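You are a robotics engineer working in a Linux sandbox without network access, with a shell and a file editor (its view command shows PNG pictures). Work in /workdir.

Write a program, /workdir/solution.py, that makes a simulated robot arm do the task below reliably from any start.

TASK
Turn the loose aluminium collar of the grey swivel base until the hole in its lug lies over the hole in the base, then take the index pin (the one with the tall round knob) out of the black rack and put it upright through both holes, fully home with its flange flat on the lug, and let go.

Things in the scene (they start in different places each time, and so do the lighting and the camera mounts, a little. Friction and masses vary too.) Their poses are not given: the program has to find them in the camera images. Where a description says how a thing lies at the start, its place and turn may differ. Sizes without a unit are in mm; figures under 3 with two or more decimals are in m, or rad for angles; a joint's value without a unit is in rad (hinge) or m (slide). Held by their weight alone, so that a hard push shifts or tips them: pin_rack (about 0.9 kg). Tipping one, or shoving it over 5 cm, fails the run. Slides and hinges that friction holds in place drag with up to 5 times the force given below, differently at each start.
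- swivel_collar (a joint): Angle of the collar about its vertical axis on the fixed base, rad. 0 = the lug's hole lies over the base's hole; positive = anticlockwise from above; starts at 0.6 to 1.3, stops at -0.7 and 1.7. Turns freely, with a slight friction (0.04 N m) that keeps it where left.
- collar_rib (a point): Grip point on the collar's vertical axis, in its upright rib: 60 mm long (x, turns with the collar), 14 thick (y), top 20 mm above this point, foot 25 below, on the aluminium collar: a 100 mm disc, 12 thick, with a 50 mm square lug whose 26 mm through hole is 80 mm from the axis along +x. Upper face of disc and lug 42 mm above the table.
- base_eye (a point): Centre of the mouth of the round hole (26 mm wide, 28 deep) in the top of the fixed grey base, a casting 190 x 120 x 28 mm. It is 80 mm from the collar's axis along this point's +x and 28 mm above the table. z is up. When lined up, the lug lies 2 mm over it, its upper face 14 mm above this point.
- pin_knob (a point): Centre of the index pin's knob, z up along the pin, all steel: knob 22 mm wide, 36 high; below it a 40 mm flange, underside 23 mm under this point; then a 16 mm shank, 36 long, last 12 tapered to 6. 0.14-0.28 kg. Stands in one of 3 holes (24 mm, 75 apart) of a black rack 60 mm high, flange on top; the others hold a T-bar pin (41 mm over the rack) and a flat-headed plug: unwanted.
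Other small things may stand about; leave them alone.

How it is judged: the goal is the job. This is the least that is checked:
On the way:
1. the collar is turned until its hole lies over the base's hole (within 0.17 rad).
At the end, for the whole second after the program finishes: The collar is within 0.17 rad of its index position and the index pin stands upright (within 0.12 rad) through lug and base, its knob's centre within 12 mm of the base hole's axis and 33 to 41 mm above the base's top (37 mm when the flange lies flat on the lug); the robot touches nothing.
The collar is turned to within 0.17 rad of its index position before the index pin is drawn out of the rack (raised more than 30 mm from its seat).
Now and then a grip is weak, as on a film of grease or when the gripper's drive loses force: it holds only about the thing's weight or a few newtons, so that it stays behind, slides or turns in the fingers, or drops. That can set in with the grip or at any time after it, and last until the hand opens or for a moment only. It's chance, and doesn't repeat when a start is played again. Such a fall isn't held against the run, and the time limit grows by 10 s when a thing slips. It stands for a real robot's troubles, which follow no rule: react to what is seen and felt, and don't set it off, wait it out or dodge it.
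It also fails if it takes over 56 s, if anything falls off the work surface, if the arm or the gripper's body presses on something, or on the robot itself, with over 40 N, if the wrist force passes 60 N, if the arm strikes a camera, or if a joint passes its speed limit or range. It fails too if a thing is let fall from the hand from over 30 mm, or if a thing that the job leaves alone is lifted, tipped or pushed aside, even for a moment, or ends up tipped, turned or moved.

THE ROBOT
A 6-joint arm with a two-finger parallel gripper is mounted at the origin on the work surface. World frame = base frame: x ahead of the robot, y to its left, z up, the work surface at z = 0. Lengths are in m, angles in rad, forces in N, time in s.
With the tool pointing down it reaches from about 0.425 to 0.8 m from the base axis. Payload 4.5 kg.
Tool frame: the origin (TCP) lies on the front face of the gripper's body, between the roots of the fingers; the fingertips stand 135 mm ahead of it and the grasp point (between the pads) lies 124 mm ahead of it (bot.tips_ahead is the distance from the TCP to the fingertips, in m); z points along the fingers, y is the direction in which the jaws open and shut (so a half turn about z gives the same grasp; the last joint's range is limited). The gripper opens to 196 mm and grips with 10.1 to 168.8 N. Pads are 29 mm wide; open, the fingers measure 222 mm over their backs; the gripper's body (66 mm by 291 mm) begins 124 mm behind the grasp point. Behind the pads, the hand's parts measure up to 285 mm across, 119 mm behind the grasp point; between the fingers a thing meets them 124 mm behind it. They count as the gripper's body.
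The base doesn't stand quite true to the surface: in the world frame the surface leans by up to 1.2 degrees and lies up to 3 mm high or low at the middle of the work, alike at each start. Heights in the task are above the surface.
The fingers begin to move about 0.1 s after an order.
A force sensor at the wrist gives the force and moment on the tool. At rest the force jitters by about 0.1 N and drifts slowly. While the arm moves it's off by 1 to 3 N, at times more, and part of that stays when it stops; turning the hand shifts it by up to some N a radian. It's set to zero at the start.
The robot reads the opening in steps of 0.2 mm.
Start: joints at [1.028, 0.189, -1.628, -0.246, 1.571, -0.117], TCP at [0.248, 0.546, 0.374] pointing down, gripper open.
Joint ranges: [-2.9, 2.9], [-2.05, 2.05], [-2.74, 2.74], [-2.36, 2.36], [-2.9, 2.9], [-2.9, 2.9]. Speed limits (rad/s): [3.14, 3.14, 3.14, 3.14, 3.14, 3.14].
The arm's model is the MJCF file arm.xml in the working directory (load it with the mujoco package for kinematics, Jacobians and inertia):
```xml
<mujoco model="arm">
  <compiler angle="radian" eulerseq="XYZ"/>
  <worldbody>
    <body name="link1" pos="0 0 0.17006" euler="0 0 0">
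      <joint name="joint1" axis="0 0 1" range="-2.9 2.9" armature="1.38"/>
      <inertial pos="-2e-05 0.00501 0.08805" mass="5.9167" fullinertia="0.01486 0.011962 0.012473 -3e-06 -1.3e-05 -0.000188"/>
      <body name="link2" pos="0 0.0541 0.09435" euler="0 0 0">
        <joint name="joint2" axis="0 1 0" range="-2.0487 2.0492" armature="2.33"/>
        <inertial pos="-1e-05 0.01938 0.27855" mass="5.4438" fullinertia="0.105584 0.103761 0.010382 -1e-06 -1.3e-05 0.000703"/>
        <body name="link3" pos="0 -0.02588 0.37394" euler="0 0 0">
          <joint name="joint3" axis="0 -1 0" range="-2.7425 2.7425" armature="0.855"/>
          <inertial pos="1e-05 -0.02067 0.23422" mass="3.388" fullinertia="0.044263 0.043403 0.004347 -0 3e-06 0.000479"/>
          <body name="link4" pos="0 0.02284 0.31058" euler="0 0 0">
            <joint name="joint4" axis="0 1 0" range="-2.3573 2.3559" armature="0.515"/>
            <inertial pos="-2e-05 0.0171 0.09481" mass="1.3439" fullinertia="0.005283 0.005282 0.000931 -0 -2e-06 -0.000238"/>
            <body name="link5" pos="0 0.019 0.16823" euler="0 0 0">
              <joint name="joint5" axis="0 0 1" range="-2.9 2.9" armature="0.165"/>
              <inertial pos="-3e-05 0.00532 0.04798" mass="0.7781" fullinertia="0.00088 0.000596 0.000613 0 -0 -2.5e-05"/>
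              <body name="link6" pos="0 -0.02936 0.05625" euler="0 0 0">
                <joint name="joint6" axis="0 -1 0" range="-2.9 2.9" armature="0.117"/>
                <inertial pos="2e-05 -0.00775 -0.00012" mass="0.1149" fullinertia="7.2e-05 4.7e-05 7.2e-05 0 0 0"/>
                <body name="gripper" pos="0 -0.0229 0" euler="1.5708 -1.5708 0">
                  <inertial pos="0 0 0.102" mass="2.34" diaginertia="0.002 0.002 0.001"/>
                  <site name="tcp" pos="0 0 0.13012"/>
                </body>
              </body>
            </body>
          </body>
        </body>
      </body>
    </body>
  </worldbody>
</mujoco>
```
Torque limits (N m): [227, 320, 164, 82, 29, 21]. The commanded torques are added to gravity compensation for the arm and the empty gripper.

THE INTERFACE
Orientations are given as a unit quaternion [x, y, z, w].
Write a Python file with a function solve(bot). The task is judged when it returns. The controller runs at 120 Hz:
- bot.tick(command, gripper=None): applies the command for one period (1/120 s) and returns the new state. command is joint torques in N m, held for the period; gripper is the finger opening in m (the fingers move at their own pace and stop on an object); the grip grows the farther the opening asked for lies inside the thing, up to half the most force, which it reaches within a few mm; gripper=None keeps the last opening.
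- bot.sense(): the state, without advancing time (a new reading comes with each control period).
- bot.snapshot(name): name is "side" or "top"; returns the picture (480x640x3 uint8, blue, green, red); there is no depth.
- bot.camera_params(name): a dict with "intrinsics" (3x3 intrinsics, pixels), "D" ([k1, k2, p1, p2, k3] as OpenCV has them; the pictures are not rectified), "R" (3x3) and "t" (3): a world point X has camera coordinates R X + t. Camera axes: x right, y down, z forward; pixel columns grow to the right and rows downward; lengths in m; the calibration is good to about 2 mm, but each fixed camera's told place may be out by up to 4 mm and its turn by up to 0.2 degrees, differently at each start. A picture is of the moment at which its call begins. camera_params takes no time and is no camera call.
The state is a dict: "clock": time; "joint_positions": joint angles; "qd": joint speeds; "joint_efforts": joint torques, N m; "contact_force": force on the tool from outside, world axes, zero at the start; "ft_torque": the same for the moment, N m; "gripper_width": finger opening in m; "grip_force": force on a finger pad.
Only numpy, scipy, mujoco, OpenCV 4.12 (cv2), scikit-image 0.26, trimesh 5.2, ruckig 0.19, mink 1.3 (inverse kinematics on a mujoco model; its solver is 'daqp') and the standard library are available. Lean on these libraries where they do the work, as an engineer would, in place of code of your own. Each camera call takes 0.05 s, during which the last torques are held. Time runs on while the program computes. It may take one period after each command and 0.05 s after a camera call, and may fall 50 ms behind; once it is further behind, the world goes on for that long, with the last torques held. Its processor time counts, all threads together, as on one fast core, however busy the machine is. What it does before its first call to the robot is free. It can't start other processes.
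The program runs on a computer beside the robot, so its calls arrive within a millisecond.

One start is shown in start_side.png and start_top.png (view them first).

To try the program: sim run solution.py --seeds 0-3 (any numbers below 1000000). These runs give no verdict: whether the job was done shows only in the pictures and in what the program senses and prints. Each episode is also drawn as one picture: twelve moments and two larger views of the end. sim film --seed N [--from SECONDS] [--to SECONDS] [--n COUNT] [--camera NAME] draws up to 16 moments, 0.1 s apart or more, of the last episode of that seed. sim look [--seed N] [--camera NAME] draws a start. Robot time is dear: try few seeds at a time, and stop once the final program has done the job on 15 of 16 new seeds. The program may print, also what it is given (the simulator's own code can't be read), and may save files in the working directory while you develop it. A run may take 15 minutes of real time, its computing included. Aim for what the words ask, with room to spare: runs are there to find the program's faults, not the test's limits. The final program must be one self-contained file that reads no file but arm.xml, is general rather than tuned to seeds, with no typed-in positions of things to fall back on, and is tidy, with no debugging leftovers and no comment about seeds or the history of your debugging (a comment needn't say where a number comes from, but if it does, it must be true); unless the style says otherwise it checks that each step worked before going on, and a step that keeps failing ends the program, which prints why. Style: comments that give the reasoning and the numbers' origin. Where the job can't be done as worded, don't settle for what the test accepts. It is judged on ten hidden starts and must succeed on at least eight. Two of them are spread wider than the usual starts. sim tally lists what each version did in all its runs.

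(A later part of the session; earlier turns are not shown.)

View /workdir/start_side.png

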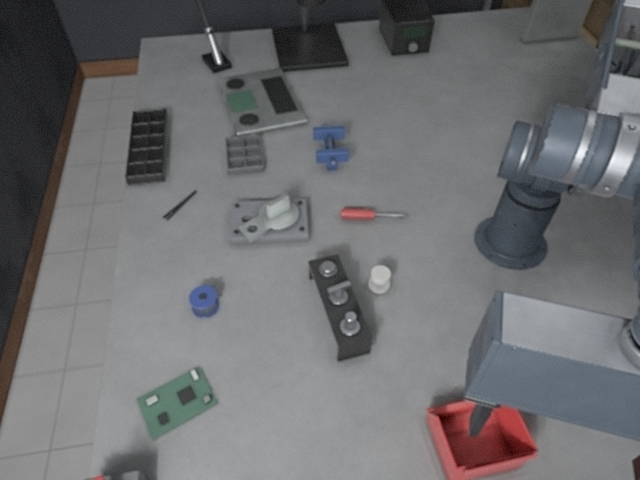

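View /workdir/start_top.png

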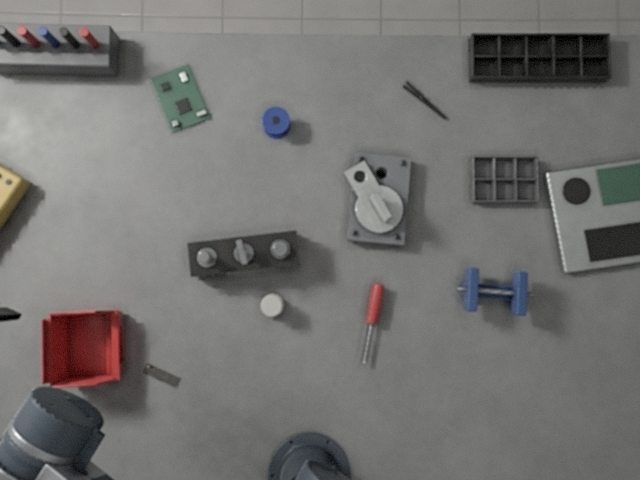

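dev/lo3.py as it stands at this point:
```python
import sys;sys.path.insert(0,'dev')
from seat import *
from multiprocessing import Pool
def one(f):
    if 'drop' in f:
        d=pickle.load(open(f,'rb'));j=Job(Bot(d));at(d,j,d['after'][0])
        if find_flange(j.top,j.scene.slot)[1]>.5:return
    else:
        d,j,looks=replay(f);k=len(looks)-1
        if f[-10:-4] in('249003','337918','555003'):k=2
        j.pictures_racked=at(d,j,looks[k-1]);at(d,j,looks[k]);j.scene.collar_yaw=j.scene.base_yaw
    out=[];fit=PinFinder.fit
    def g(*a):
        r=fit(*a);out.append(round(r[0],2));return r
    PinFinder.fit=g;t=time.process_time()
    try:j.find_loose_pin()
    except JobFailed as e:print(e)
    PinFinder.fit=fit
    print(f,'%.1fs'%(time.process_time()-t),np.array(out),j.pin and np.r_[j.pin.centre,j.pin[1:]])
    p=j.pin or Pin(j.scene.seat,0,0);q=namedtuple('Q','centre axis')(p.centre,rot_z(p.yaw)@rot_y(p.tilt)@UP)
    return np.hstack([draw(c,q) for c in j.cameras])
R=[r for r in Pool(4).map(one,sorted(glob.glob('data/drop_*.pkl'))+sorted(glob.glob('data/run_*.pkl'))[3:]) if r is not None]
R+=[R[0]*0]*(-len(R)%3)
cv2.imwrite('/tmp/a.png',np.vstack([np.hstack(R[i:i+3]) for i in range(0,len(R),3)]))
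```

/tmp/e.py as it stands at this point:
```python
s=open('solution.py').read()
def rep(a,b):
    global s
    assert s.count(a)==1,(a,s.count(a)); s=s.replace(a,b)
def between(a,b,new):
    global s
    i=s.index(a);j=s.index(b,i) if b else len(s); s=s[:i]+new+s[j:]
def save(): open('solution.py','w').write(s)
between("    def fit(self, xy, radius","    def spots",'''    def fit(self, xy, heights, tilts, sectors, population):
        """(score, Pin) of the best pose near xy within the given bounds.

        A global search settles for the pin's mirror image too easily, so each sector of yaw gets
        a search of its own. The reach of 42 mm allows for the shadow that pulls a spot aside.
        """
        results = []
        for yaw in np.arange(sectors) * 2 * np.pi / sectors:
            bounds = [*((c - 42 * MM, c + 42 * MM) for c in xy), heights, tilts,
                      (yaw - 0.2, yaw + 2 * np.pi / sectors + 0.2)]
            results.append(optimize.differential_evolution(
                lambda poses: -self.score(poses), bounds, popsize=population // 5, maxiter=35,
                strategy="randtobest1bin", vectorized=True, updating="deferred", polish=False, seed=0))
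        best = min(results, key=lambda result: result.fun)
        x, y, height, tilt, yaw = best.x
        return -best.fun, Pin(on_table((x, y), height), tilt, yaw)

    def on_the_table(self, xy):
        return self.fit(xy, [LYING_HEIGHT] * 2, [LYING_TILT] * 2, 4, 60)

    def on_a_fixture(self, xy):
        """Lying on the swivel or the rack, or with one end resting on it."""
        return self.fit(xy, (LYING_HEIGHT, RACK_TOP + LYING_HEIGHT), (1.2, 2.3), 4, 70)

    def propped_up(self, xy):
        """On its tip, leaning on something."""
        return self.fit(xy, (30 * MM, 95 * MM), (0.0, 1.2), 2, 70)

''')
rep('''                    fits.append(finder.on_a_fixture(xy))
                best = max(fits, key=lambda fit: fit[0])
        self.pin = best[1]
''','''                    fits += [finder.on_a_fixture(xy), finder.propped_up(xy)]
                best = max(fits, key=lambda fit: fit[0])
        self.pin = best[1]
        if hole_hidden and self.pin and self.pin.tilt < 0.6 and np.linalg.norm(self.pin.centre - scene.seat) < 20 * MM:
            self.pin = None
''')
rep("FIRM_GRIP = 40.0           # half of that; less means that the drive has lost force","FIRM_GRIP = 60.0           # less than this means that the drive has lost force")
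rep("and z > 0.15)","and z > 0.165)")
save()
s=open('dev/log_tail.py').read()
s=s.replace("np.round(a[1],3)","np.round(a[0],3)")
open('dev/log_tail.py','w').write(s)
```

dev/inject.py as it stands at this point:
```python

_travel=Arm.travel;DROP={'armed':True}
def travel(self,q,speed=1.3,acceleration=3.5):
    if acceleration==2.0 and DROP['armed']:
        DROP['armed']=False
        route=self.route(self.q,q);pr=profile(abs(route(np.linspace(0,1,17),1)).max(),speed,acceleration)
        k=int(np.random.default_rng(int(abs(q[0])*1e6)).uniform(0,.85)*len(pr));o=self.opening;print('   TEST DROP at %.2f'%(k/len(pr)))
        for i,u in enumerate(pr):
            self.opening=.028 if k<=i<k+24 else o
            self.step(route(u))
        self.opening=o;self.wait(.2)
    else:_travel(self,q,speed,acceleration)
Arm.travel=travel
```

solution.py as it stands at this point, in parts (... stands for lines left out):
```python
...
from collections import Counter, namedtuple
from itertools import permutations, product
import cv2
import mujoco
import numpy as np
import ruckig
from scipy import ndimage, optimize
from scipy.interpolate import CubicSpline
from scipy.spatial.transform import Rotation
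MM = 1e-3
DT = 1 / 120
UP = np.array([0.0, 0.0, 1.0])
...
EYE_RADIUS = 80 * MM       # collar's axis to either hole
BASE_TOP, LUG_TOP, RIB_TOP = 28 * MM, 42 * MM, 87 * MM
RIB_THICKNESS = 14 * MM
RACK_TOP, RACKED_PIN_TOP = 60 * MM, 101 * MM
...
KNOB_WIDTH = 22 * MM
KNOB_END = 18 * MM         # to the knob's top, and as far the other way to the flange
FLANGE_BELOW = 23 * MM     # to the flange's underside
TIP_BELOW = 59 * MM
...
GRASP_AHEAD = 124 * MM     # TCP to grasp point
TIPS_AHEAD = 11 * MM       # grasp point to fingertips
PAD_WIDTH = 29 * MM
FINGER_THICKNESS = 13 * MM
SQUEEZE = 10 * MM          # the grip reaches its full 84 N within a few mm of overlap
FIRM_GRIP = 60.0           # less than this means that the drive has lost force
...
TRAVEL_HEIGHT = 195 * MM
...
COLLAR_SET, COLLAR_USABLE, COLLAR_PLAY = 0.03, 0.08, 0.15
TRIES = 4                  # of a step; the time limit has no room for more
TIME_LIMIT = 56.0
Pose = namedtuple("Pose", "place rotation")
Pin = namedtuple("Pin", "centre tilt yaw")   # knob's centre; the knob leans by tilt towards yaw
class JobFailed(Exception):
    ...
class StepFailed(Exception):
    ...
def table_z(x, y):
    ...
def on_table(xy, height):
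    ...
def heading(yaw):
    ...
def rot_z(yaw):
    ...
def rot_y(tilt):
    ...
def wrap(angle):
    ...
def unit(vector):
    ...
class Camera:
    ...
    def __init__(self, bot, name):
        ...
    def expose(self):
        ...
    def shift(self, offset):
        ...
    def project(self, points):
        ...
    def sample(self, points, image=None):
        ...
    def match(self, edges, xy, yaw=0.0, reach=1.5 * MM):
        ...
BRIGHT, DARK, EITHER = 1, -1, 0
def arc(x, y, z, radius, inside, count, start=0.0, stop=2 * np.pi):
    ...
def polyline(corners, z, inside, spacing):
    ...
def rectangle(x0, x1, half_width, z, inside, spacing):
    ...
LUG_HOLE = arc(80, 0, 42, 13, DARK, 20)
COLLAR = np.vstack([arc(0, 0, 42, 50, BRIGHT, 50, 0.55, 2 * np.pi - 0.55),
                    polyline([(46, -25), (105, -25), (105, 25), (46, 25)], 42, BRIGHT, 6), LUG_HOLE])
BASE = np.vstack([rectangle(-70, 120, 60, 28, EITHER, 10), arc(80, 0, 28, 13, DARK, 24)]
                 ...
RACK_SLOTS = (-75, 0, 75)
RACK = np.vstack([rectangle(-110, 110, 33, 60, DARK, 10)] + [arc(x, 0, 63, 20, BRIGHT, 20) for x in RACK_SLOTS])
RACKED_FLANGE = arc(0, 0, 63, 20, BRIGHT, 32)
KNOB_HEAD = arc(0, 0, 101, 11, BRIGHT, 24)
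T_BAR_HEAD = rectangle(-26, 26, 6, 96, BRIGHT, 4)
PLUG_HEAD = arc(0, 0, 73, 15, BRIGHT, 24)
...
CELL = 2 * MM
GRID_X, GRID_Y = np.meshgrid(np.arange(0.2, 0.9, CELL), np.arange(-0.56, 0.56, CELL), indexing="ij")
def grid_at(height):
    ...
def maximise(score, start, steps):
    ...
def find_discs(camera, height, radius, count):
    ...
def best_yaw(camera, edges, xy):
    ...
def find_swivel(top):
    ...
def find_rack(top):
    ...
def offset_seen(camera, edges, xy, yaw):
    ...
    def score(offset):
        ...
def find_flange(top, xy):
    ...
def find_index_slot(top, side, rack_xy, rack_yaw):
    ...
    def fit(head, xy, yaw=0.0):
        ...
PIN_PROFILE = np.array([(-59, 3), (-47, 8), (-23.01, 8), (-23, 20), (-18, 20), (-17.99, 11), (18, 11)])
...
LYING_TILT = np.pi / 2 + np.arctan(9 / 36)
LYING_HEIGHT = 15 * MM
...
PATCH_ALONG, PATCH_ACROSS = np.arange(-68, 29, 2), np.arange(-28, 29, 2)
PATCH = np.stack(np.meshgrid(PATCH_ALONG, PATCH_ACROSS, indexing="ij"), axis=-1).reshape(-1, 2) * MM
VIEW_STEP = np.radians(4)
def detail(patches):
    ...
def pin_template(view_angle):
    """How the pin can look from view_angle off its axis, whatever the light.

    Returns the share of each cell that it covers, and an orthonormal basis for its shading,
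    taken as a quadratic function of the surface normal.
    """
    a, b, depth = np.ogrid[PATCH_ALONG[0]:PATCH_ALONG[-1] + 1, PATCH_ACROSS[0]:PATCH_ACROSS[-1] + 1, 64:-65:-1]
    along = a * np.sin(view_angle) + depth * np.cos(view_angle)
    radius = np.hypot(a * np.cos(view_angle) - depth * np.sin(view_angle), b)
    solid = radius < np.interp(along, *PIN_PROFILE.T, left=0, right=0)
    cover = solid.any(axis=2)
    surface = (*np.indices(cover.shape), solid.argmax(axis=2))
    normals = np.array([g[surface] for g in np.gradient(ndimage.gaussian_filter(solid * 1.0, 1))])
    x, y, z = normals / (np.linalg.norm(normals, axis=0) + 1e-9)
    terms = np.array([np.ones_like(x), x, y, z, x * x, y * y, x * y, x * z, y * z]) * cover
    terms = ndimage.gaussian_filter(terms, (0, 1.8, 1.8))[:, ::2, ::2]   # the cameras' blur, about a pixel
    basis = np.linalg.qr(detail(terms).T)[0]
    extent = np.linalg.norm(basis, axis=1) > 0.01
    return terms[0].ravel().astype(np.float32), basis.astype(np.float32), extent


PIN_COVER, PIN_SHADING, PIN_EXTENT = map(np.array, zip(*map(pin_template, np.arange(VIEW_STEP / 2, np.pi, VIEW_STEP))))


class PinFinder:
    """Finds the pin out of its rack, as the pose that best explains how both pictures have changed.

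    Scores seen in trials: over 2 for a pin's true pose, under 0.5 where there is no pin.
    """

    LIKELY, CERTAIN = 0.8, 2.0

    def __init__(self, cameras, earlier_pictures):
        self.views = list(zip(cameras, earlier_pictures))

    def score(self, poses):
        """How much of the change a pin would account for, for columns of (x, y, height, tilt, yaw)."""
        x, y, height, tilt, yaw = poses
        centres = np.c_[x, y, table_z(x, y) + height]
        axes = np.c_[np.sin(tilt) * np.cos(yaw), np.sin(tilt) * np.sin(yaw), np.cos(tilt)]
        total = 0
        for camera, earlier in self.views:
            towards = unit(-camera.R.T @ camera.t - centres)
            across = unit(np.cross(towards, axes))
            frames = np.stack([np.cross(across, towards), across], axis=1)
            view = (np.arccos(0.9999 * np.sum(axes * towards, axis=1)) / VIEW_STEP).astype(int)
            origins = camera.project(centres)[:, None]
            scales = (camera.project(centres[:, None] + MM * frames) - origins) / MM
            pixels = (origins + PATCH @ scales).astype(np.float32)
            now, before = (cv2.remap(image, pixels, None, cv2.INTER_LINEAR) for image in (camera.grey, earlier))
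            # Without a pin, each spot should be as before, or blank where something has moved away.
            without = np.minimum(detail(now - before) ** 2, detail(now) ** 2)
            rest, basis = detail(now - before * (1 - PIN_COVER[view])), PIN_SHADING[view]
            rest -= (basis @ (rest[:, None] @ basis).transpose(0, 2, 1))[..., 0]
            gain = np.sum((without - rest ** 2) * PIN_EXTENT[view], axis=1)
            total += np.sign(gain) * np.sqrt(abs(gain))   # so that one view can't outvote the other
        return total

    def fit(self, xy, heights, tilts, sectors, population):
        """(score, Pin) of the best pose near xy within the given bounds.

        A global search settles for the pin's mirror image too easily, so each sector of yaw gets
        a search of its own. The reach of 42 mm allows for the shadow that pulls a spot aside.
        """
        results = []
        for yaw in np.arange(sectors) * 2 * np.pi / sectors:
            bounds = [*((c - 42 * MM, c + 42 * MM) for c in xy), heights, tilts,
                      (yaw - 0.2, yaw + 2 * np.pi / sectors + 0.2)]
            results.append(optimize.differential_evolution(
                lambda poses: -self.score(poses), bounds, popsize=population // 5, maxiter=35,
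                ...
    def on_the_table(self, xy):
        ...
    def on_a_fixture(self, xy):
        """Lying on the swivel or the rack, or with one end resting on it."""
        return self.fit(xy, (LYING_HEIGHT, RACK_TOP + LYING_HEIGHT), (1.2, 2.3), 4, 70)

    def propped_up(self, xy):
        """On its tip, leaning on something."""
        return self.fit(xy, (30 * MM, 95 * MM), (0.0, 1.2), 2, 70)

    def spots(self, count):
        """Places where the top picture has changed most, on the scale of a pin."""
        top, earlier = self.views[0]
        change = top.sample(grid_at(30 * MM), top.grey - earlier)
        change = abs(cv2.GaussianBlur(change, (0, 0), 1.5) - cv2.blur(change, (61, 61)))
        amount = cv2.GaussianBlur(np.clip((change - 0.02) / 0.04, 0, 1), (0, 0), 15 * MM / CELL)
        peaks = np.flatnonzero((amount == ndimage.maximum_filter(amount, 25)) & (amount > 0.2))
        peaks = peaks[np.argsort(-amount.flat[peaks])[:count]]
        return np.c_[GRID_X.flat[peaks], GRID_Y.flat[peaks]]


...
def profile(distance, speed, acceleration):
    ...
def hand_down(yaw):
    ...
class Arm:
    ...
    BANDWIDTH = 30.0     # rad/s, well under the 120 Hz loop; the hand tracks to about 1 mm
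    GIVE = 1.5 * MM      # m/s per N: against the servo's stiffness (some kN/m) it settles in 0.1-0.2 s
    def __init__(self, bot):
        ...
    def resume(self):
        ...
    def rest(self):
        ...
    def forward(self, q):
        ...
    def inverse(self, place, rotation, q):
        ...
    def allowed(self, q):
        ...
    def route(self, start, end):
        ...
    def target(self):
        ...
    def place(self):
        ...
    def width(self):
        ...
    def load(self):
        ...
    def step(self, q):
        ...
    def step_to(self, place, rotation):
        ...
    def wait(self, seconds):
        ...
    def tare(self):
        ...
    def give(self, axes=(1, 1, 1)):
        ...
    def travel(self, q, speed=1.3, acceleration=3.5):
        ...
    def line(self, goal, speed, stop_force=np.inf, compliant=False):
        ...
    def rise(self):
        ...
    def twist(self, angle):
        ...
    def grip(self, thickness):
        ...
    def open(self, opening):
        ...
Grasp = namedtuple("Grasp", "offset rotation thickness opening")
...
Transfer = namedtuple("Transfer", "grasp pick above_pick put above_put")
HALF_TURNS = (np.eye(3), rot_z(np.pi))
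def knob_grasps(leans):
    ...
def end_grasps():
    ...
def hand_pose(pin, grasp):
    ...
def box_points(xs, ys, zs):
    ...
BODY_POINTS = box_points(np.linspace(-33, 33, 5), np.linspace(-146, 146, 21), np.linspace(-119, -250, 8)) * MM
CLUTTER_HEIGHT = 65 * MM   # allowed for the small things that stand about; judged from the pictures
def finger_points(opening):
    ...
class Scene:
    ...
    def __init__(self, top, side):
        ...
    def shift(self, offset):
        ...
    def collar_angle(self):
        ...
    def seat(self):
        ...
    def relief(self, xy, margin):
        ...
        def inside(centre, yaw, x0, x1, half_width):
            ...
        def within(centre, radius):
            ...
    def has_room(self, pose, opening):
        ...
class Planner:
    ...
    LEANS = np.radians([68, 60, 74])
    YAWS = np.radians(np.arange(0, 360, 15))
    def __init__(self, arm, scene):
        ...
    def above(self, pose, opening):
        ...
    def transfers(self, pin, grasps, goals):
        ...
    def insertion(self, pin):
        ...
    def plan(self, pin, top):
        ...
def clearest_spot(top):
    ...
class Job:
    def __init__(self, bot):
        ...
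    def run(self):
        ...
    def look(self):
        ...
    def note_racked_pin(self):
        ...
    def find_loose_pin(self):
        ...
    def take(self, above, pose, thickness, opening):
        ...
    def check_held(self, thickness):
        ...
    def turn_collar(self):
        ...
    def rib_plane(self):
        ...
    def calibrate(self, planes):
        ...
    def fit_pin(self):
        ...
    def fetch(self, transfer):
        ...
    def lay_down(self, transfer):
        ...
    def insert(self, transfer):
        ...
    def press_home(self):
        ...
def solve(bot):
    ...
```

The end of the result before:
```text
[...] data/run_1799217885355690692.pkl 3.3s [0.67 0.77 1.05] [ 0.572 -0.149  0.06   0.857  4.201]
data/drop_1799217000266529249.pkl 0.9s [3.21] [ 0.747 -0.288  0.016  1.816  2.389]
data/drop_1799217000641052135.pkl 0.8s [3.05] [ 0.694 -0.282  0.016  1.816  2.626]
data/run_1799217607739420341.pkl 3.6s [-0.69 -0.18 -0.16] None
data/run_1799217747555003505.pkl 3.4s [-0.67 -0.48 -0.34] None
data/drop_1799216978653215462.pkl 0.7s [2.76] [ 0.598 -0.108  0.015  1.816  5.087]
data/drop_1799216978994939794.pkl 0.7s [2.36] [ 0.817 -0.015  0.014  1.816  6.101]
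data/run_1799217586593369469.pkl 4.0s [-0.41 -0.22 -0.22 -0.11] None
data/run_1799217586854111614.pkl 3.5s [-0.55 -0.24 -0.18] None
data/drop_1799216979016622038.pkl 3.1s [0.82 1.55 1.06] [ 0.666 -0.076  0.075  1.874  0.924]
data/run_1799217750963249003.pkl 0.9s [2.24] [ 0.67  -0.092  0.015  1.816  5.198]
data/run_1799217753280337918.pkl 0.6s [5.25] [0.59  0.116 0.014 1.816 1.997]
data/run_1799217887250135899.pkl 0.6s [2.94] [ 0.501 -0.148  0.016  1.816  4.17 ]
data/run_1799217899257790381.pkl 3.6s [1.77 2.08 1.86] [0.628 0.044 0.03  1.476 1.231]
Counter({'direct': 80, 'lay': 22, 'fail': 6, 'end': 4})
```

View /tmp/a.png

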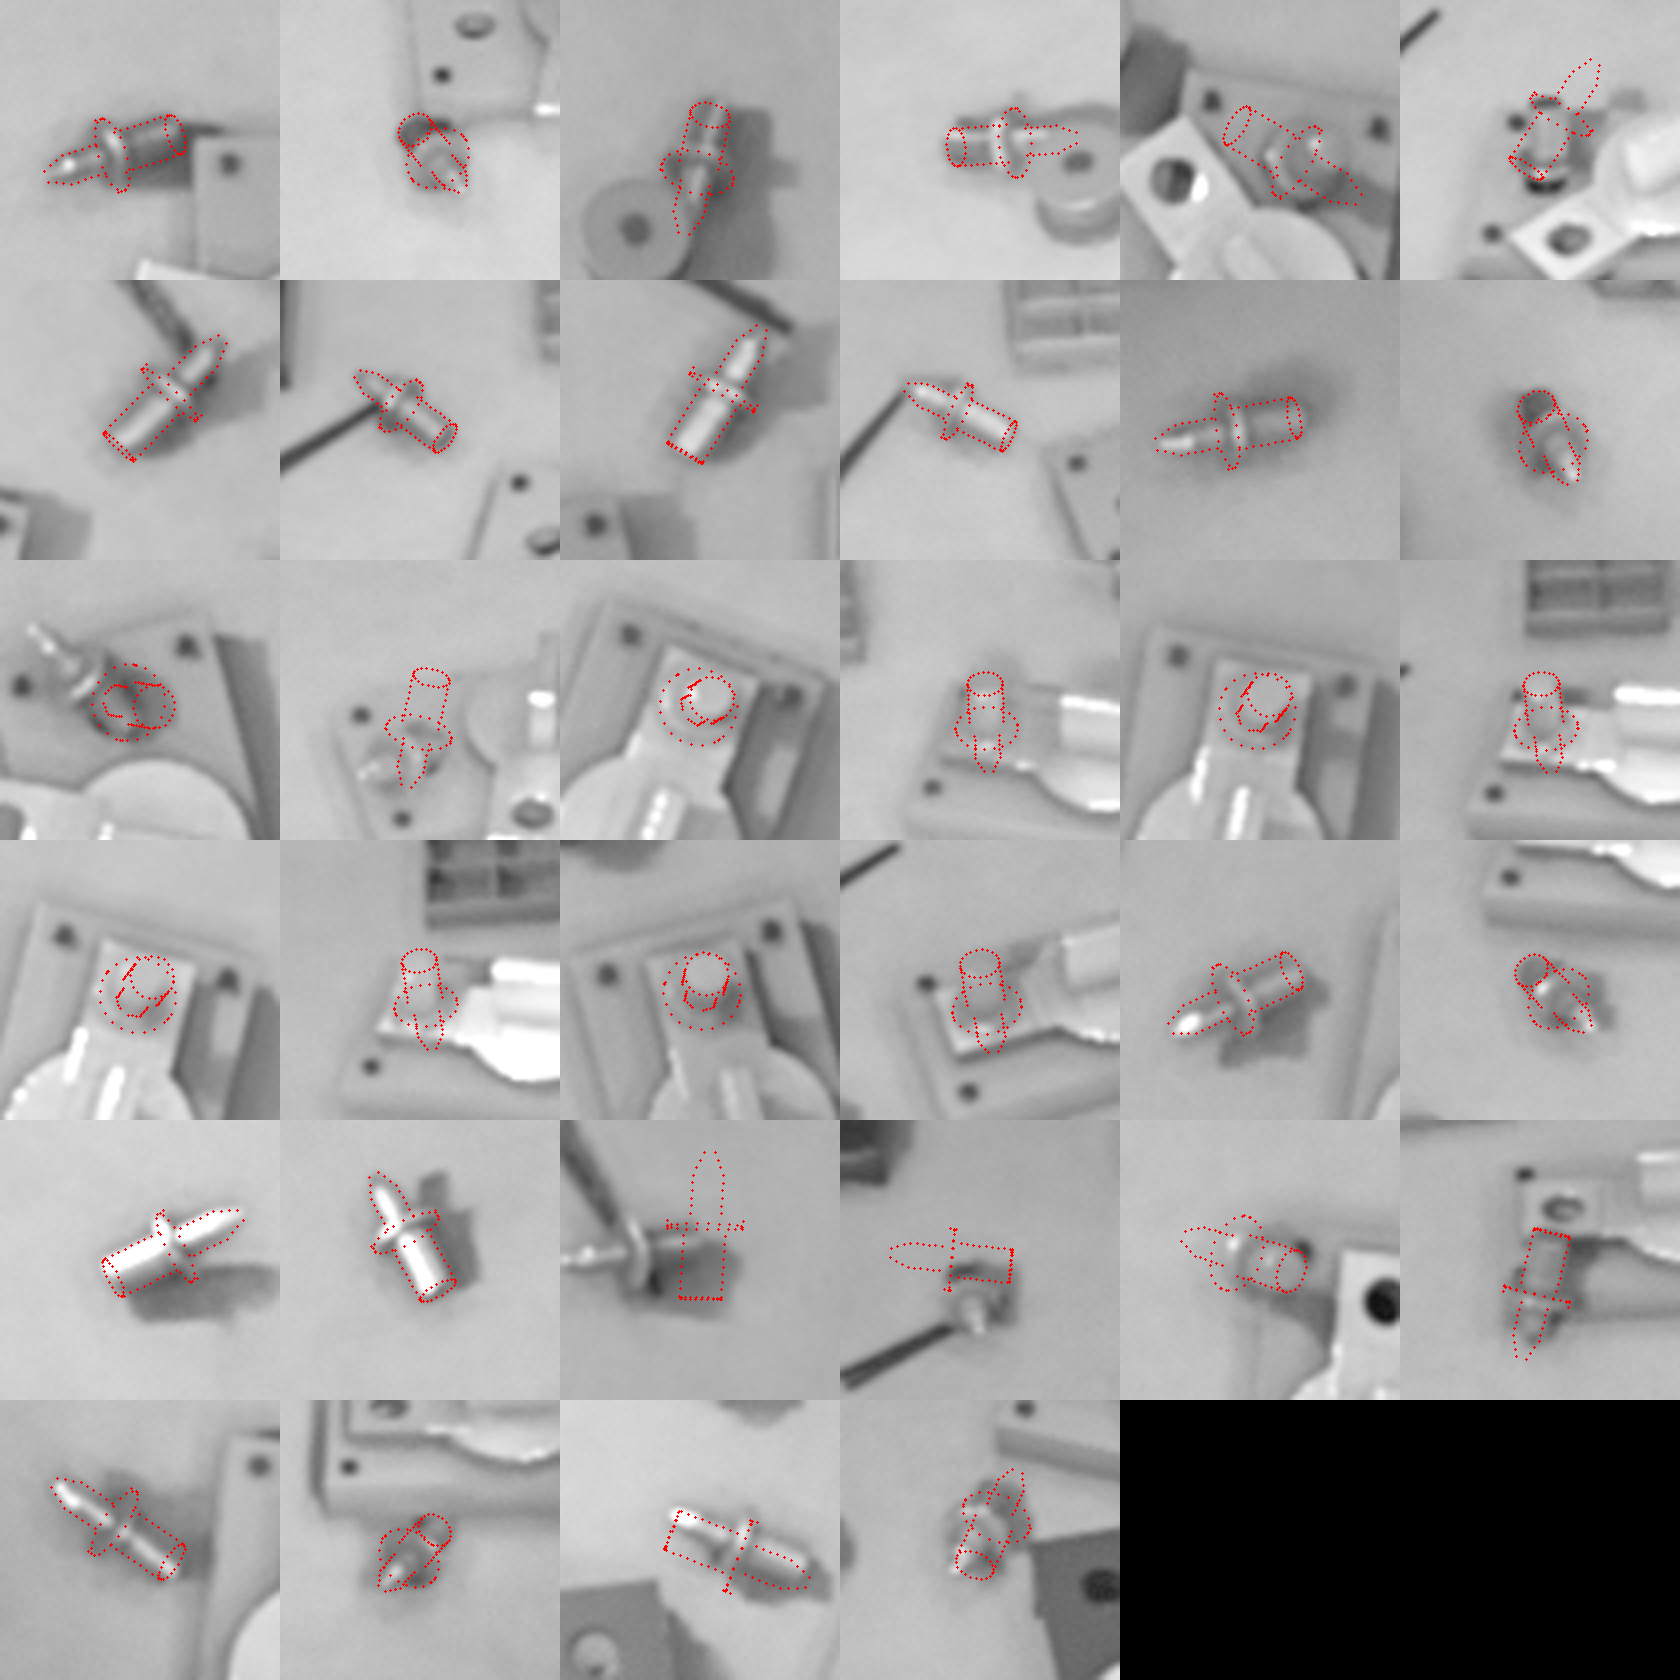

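```bash
cd /workdir; cat /tmp/ed.py - > /tmp/e.py <<'EOF'
between("    def __init__(self, cameras, earlier_pictures)","            towards = ",'''    def __init__(self, cameras, earlier_pictures):
        self.views = list(zip(cameras, earlier_pictures))
        self.changed = [self.fresh_edges(camera.grey, earlier) for camera, earlier in self.views]
        self.random = np.random.default_rng(0)

    @staticmethod
    def fresh_edges(now, before):
        """0 to 1: how much new detail there is round each pixel. Noise gives under 0.01."""
        def slope(image):
            return np.hypot(*np.gradient(cv2.GaussianBlur(image, (0, 0), 0.8)))
        fresh = np.clip((np.minimum(slope(now - before), slope(now)) - 0.01) / 0.025, 0, 1)
        return cv2.GaussianBlur(fresh, (0, 0), 2)

    @staticmethod
    def centres_and_axes(poses):
        """From columns of (x, y, height, tilt, yaw)."""
        x, y, height, tilt, yaw = poses
        return (np.c_[x, y, table_z(x, y) + height],
                np.c_[np.sin(tilt) * np.cos(yaw), np.sin(tilt) * np.sin(yaw), np.cos(tilt)])

    def promise(self, poses):
        """A cheap first test of each pose: does its axis run through new detail in both pictures?"""
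        centres, axes = self.centres_and_axes(poses)
        spines = centres[:, None] + axes[:, None] * np.array([-50, -35, -20, -3, 14])[:, None] * MM
        return np.prod([camera.sample(spines, changed) + 0.1
                        for (camera, _), changed in zip(self.views, self.changed)], axis=(0, 2))

    def score(self, poses):
        """For each pose, how much of the change a pin pasted into the earlier pictures accounts for."""
        centres, axes = self.centres_and_axes(poses)
        total = 0
        for camera, earlier in self.views:
''')
between("    def fit(self, xy,","    def spots",'''    def fit(self, xy, heights, tilts, draws):
        """(score, Pin) of the best pose within 55 mm of xy and the given bounds.

        The score's peak is only a few mm wide, so the search starts from the most promising of many
        random poses. It settles for the pin turned end for end too easily, so each third of the
        yaw's range gets a search of its own.
        """
        results = []
        for yaw in (0.0, 2.1, 4.2):
            bounds = np.array([*((c - 55 * MM, c + 55 * MM) for c in xy), heights, tilts, (yaw - 0.2, yaw + 2.3)])
            poses = self.random.uniform(*bounds.T, (draws, 5))
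            poses = poses[np.argsort(-self.promise(poses.T))[:draws // 40]]
            scores = np.concatenate([self.score(some.T) for some in np.array_split(poses, len(poses) // 50)])
            results.append(optimize.differential_evolution(
                lambda poses: -self.score(poses), bounds, init=poses[np.argsort(-scores)[:30]], maxiter=30,
                strategy="randtobest1bin", vectorized=True, updating="deferred", polish=False, seed=0))
        best = min(results, key=lambda result: result.fun)
        x, y, height, tilt, yaw = best.x
        return -best.fun, Pin(on_table((x, y), height), tilt, yaw)

    def on_the_table(self, xy):
        return self.fit(xy, [LYING_HEIGHT] * 2, [LYING_TILT] * 2, 20000)

    def on_a_fixture(self, xy):
        """Lying on the swivel or the rack, or with one end resting on it."""
        return self.fit(xy, (LYING_HEIGHT, RACK_TOP + LYING_HEIGHT), (1.2, 2.3), 60000)

    def propped_up(self, xy):
        """On its tip, leaning on something."""
        return self.fit(xy, (30 * MM, 95 * MM), (0.0, 1.2), 60000)

''')
between("    def spots(","        peaks = peaks[np.argsort(-amount",'''    def spots(self, count):
        """Places where the top picture has most new detail, on the scale of a pin."""
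        top, _ = self.views[0]
        amount = cv2.GaussianBlur(top.sample(grid_at(30 * MM), self.changed[0]), (0, 0), 15 * MM / CELL)
        peaks = np.flatnonzero((amount == ndimage.maximum_filter(amount, 25)) & (amount > 0.08))
''')
save()
EOF
python /tmp/e.py; OMP_NUM_THREADS=1 python dev/lo3.py
```

View /tmp/a.png

```text
data/drop_1799217000662750726.pkl 0.8s [2.42] [ 0.616 -0.022  0.015  1.816  4.955]
data/drop_1799217006999151104.pkl 7.9s [ 0.46  1.53  1.43 -0.97 -2.52] [ 0.557 -0.092  0.047  1.919  3.973]
data/run_1799217887250135899.pkl 1.0s [2.94] [ 0.501 -0.148  0.016  1.816  4.164]
data/run_1799217899257790381.pkl 0.7s [2.46] [0.622 0.011 0.015 1.816 4.345]
data/drop_1799217000266529249.pkl 0.7s [3.23] [ 0.747 -0.287  0.016  1.816  2.381]
data/drop_1799217000641052135.pkl 0.8s [3.06] [ 0.694 -0.283  0.016  1.816  2.625]
data/run_1799217586593369469.pkl 6.4s [-0.56 -0.69  0.76 -0.98 -1.76] None
data/run_1799217586854111614.pkl 5.3s [-0.25 -0.19  0.8  -2.09 -2.49] None
data/drop_1799216979016622038.pkl 6.0s [ 0.73  1.2   1.37 -1.73 -2.96] [ 0.665 -0.098  0.066  0.095  5.821]
data/run_1799217750963249003.pkl 0.6s [2.24] [ 0.67  -0.092  0.015  1.816  5.198]
data/run_1799217753280337918.pkl 0.6s [5.26] [0.59  0.116 0.014 1.816 2.001]
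data/run_1799217882858952343.pkl 0.9s [2.16] [ 0.777 -0.222  0.016  1.816  4.94 ]
data/run_1799217885355690692.pkl 5.8s [ 0.67  0.87  1.48 -0.26 -1.84] [ 0.569 -0.156  0.056  0.393  3.897]
data/drop_1799216978653215462.pkl 0.7s [2.77] [ 0.598 -0.108  0.015  1.816  5.087]
data/drop_1799216978994939794.pkl 0.8s [2.37] [ 0.817 -0.015  0.014  1.816 -0.181]
data/run_1799217607739420341.pkl 6.8s [-1.77 -0.22 -0.15 -0.14 -0.37 -1.64] None
data/run_1799217747555003505.pkl 6.6s [-1.99 -2.64 -0.3  -0.36 -1.23 -1.24] None
```

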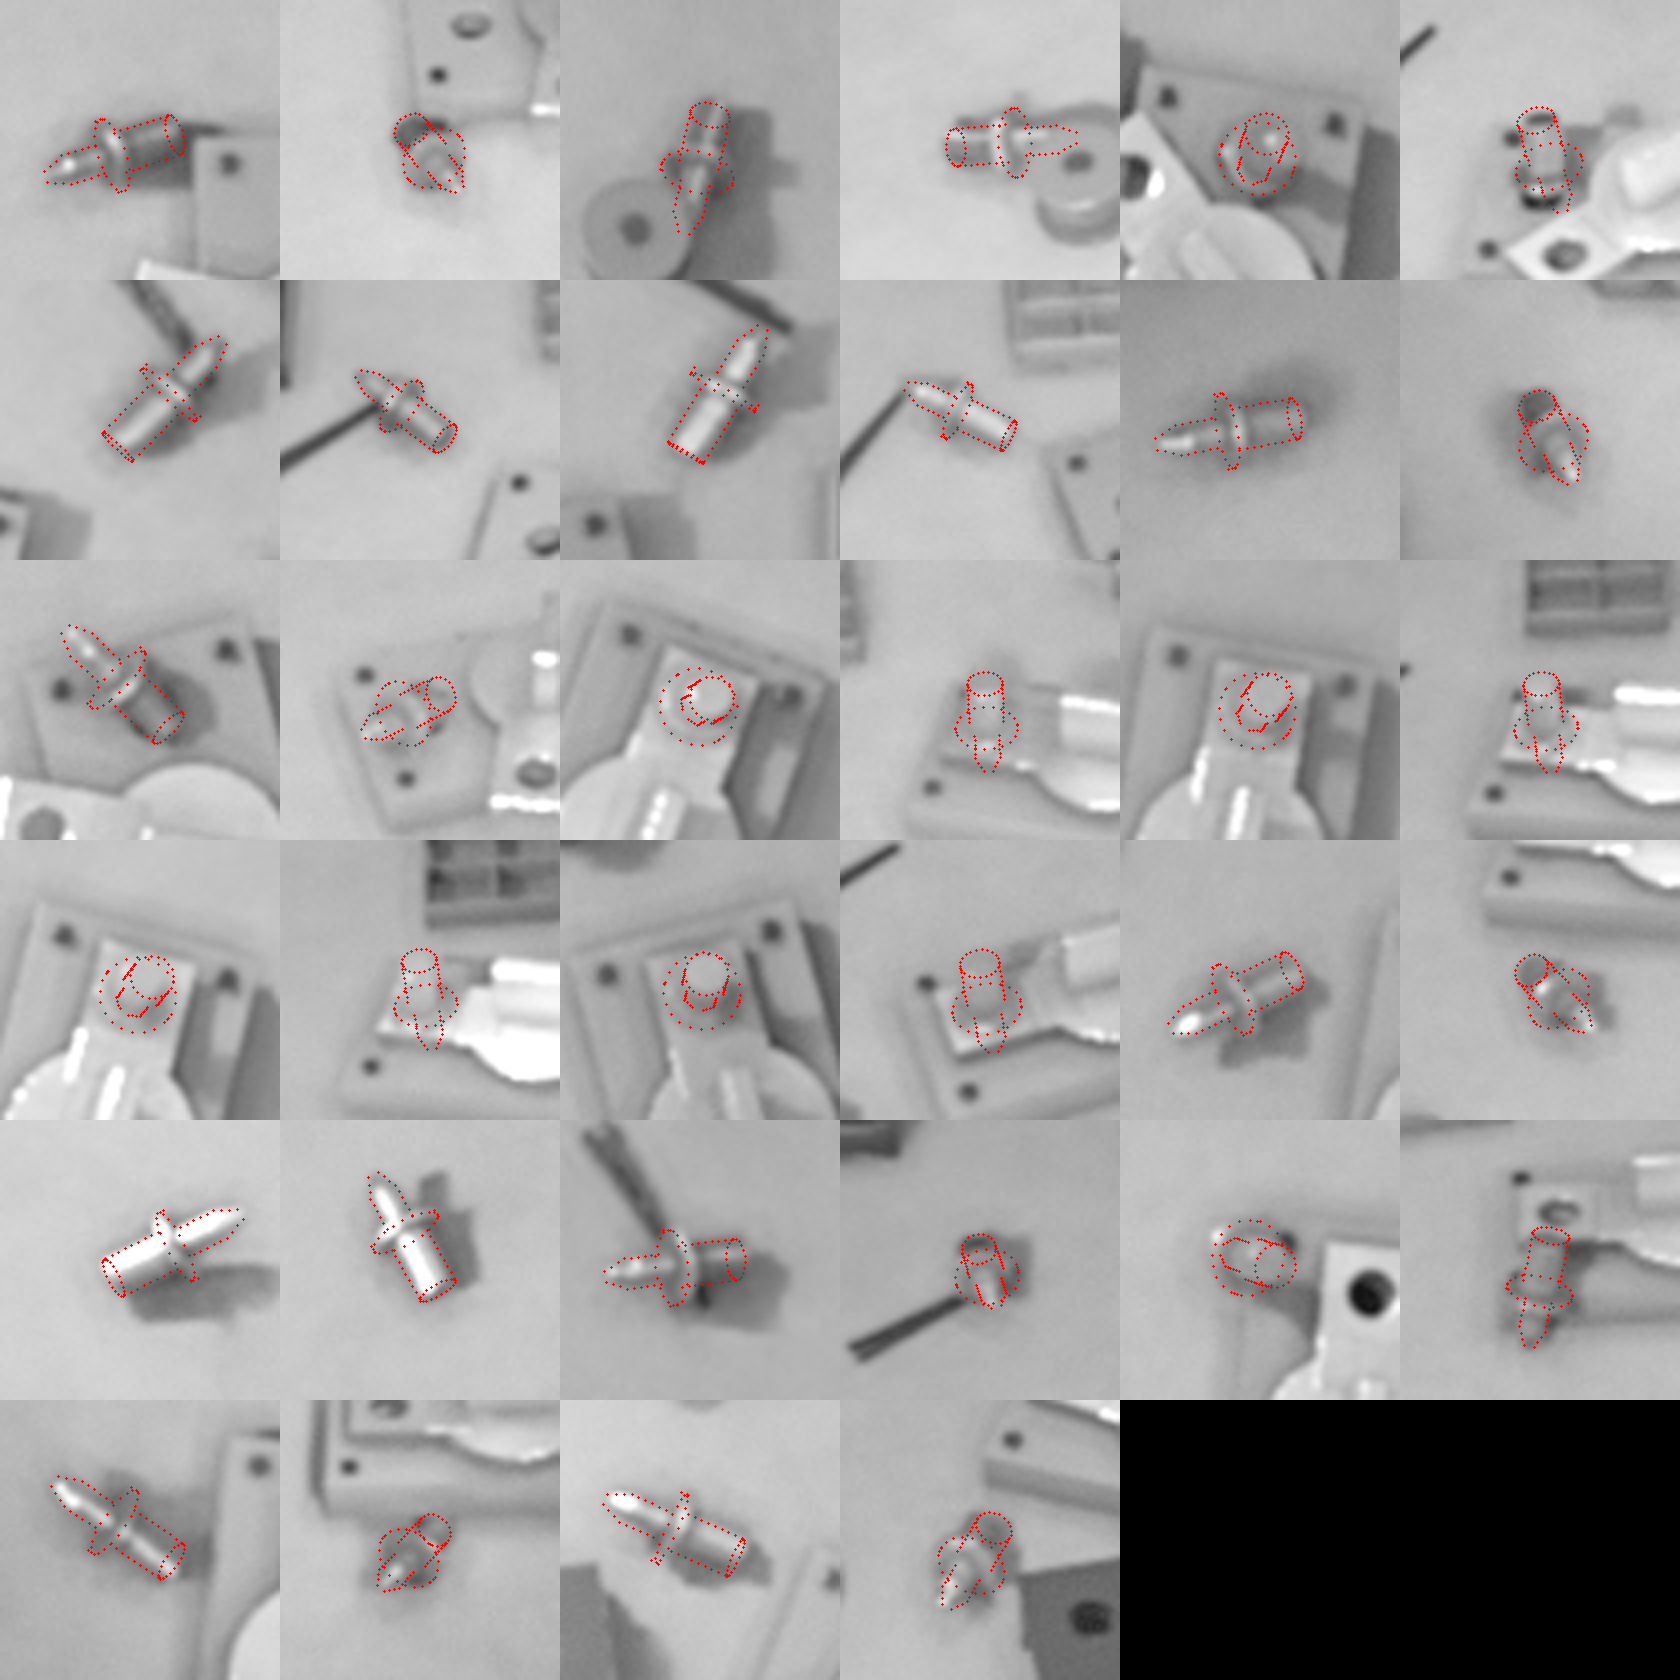

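```bash
cd /workdir; cat /tmp/ed.py - > /tmp/e.py <<'EOF'
rep('''    Scores seen in trials: over 2 for a pin's true pose, under 0.5 where there is no pin.''','''    In sample pictures a pin scores over 2 on the table and about 1.5 on the swivel, where there is
    less contrast; places without a pin score under 0.5.''')
rep("LIKELY, CERTAIN = 0.8, 2.0","LIKELY, CERTAIN = 0.9, 1.3")
save()
EOF
python /tmp/e.py
cat > dev/forcelay.py <<'E'

_insn=Planner.insertion;_plan=Planner.plan;ST={'n':0}
def plan(self,pin,top):
    ST['block']=pin if pin.tilt>1.2 and ST['n']==0 else None
    if ST['block']: ST['n']+=1
    r=_plan(self,pin,top);print('   plan',r[0] and (r[0].grasp.thickness,r[0].put.place.round(3)),r[1].above_pick.round(2),r[1].above_put.round(2));return r
def insn(self,pin):
    return None if pin is ST.get('block') else _insn(self,pin)
Planner.plan=plan;Planner.insertion=insn
E
cat > dev/forceend.py <<'E'

_kg=knob_grasps
def knob_grasps(leans):
    return [] if len(leans)==3 and leans[0]>1.5 else _kg(leans)
E
cat > dev/forcemiss.py <<'E'

_ins2=Job.insert
def ins2(self,t):
    e=np.cross(t.put.rotation[:,1],UP)*MISS
    _ins2(self,t._replace(put=Pose(t.put.place+e,t.put.rotation)))
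Job.insert=ins2
E
cat solution.py dev/log_tail.py <(sed 's/uniform(0,.85)/uniform(.0,.3)/' dev/inject.py) dev/forcelay.py > droptest.py; sim run droptest.py --seeds 20-21
cat dev/forceend.py >> droptest.py;  sim run droptest.py --seeds 22
cat solution.py dev/log_tail.py dev/forcemiss.py <(echo MISS=.008) > misstest.py; sim run misstest.py --seeds 23
cat solution.py dev/log_tail.py dev/forcemiss.py <(echo MISS=.015) > misstest.py; sim run misstest.py --seeds 24
```

```text
seed 20: stopped at 56.00 s: out of time (56.0 s, 4.03 s of it while the program computed)
  peaks (forces smoothed over 0.04 s; joint_speed as a share of its limit): {'wrist_N': 12.91, 'joint_speed': 0.41}
  printed:
    cal 2 [0.  3.9]
       rise at 8.4 felt False
       look 10.5 angle 0.005 racked True
       plan None [ 0.35 -0.13 -2.15 -0.45  1.57  0.32] [-0.52  0.33 -1.63 -0.39  1.57 -0.54]
       TEST DROP at 0.24
    18.2 s, putting the pin in: the jaws are at 12 mm, not on a part of 22 mm
       rise at 18.5 felt False
       fit [0.015 0.015] 2.67 [ 0.596 -0.009  0.015] 1.82 5.31
       look 21.0 angle 0.005 racked False
       plan (0.022, array([0.589, 0.343, 0.011])) [ 0.17  0.52 -1.34 -0.05  2.15  1.14] [-0.07  0.55 -1.62 -0.15  0.43  2.06]
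       insert off [-0.1  0.1 -4.7]
       rise at 44.3 felt False
       fit [0.015 0.015] -0.54 [ 0.58  -0.215  0.016] 1.82 5.90
       fit [0.015 0.075] -0.35 [ 0.573 -0.263  0.04 ] 2.17 4.11
       fit [0.03  0.095] 0.83 [ 0.584 -0.26   0.066] 0.04 1.92
       fit [0.015 0.015] -2.09 [ 0.864 -0.564  0.017] 1.82 1.66
       fit [0.015 0.015] -0.82 [ 0.905 -0.313  0.016] 1.82 4.10
       look 50.4 angle 0.007 racked False
seed 21: ran (24.82 s, 2.74 s of it while the program computed)
  peaks (forces smoothed over 0.04 s; joint_speed as a share of its limit): {'wrist_N': 8.87, 'joint_speed': 0.41}
  printed:
    cal 2 [-3.2 -4.3]
       rise at 8.5 felt False
       look 10.7 angle -0.006 racked True
       plan None [ 0.25  0.38 -1.55 -0.36  1.57  0.58] [-0.62  0.12 -1.89 -0.45  1.57 -0.29]
       TEST DROP at 0.01
    18.4 s, putting the pin in: the jaws are at 12 mm, not on a part of 22 mm
       rise at 18.7 felt False
       fit [0.015 0.015] 0.26 [0.628 0.194 0.013] 1.82 4.89
       fit [0.015 0.075] 2.69 [0.618 0.185 0.072] 1.79 4.92
       fit [0.03  0.095] 0.47 [0.618 0.195 0.086] 0.22 5.82
       look 23.5 angle -0.008 racked False
    Stopped: the hand can't get at the pin where it lies.
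    data/run_1799218133392234595.pkl
seed 20 drawn, picture: /workdir/pics/film_45_20.png
seed 21 drawn, picture: /workdir/pics/film_45_21.png
2 run
seed 22: ran (48.3 s, 2.03 s of it while the program computed)
  peaks (forces smoothed over 0.04 s; joint_speed as a share of its limit): {'wrist_N': 54.67, 'joint_speed': 0.41}
  printed:
    cal 2 [1.5 1.8]
       rise at 8.0 felt False
       look 10.0 angle -0.004 racked True
       plan None [ 0.4   0.46 -1.43 -0.32  1.57  0.28] [-0.37  0.51 -1.35 -0.29  1.57 -0.49]
       TEST DROP at 0.13
    17.4 s, putting the pin in: the jaws are at 12 mm, not on a part of 22 mm
       rise at 17.7 felt False
       fit [0.015 0.015] 2.85 [0.755 0.188 0.013] 1.82 2.75
       look 20.1 angle -0.004 racked False
       plan (0.07700000000000001, array([0.459, 0.221, 0.028])) [ 0.69  0.06 -2.45 -1.18  0.99 -2.  ] [-0.75  0.97 -0.58  0.88  2.53 -2.53]
    25.1 s, putting the pin in: the fingers met something on the way down
       rise at 25.4 felt False
       fit [0.015 0.015] 2.95 [0.755 0.188 0.013] 1.82 2.75
       look 28.5 angle -0.004 racked False
       plan (0.07700000000000001, array([0.459, 0.221, 0.028])) [ 0.69  0.06 -2.45 -1.18  0.99 -2.  ] [-0.75  0.97 -0.58  0.88  2.53 -2.53]
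    33.5 s, putting the pin in: the fingers met something on the way down
       rise at 33.8 felt False
       fit [0.015 0.015] 2.98 [0.756 0.187 0.013] 1.82 2.76
       look 36.9 angle -0.004 racked False
       plan (0.07700000000000001, array([0.459, 0.221, 0.028])) [ 0.69  0.06 -2.45 -1.18  0.99 -2.  ] [-0.75  0.97 -0.58  0.88  2.53 -2.53]
    43.6 s, putting the pin in: the jaws are at 67 mm, not on a part of 77 mm
       rise at 43.9 felt False
       fit [0.015 0.015] 3.06 [0.74  0.186 0.013] 1.82 2.76
       look 47.0 angle -0.004 racked False
    Stopped: putting the pin in has failed 4 times.
    data/run_1799218239969089829.pkl
seed 22 drawn, picture: /workdir/pics/film_46_22.png
1 run
seed 23: ran (26.9 s, 0.09 s of it while the program computed)
  peaks (forces smoothed over 0.04 s; joint_speed as a share of its limit): {'wrist_N': 12.81, 'joint_speed': 0.41}
  printed:
    cal 2 [0.4 3. ]
       rise at 8.3 felt False
       look 10.4 angle -0.001 racked True
       insert off [ 4.6 -1.6 -1.4]
       rise at 23.6 felt True
       look 25.6 angle 0.016 racked False
    Done: the collar is lined up and the pin is home.
    data/run_1799218276432889481.pkl
seed 23 drawn, picture: /workdir/pics/film_47_23.png
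1 run
seed 24: ran (28.54 s, 0.07 s of it while the program computed)
  peaks (forces smoothed over 0.04 s; joint_speed as a share of its limit): {'wrist_N': 15.35, 'joint_speed': 0.44}
  printed:
    cal 2 [ 3.8 -5.4]
       rise at 8.1 felt False
       look 10.0 angle 0.007 racked True
       insert off [12.3 -0.  -0.3]
       rise at 25.3 felt True
       look 27.2 angle 0.015 racked False
    Done: the collar is lined up and the pin is home.
    data/run_1799218320010609465.pkl
seed 24 drawn, picture: /workdir/pics/film_48_24.png
1 run
```

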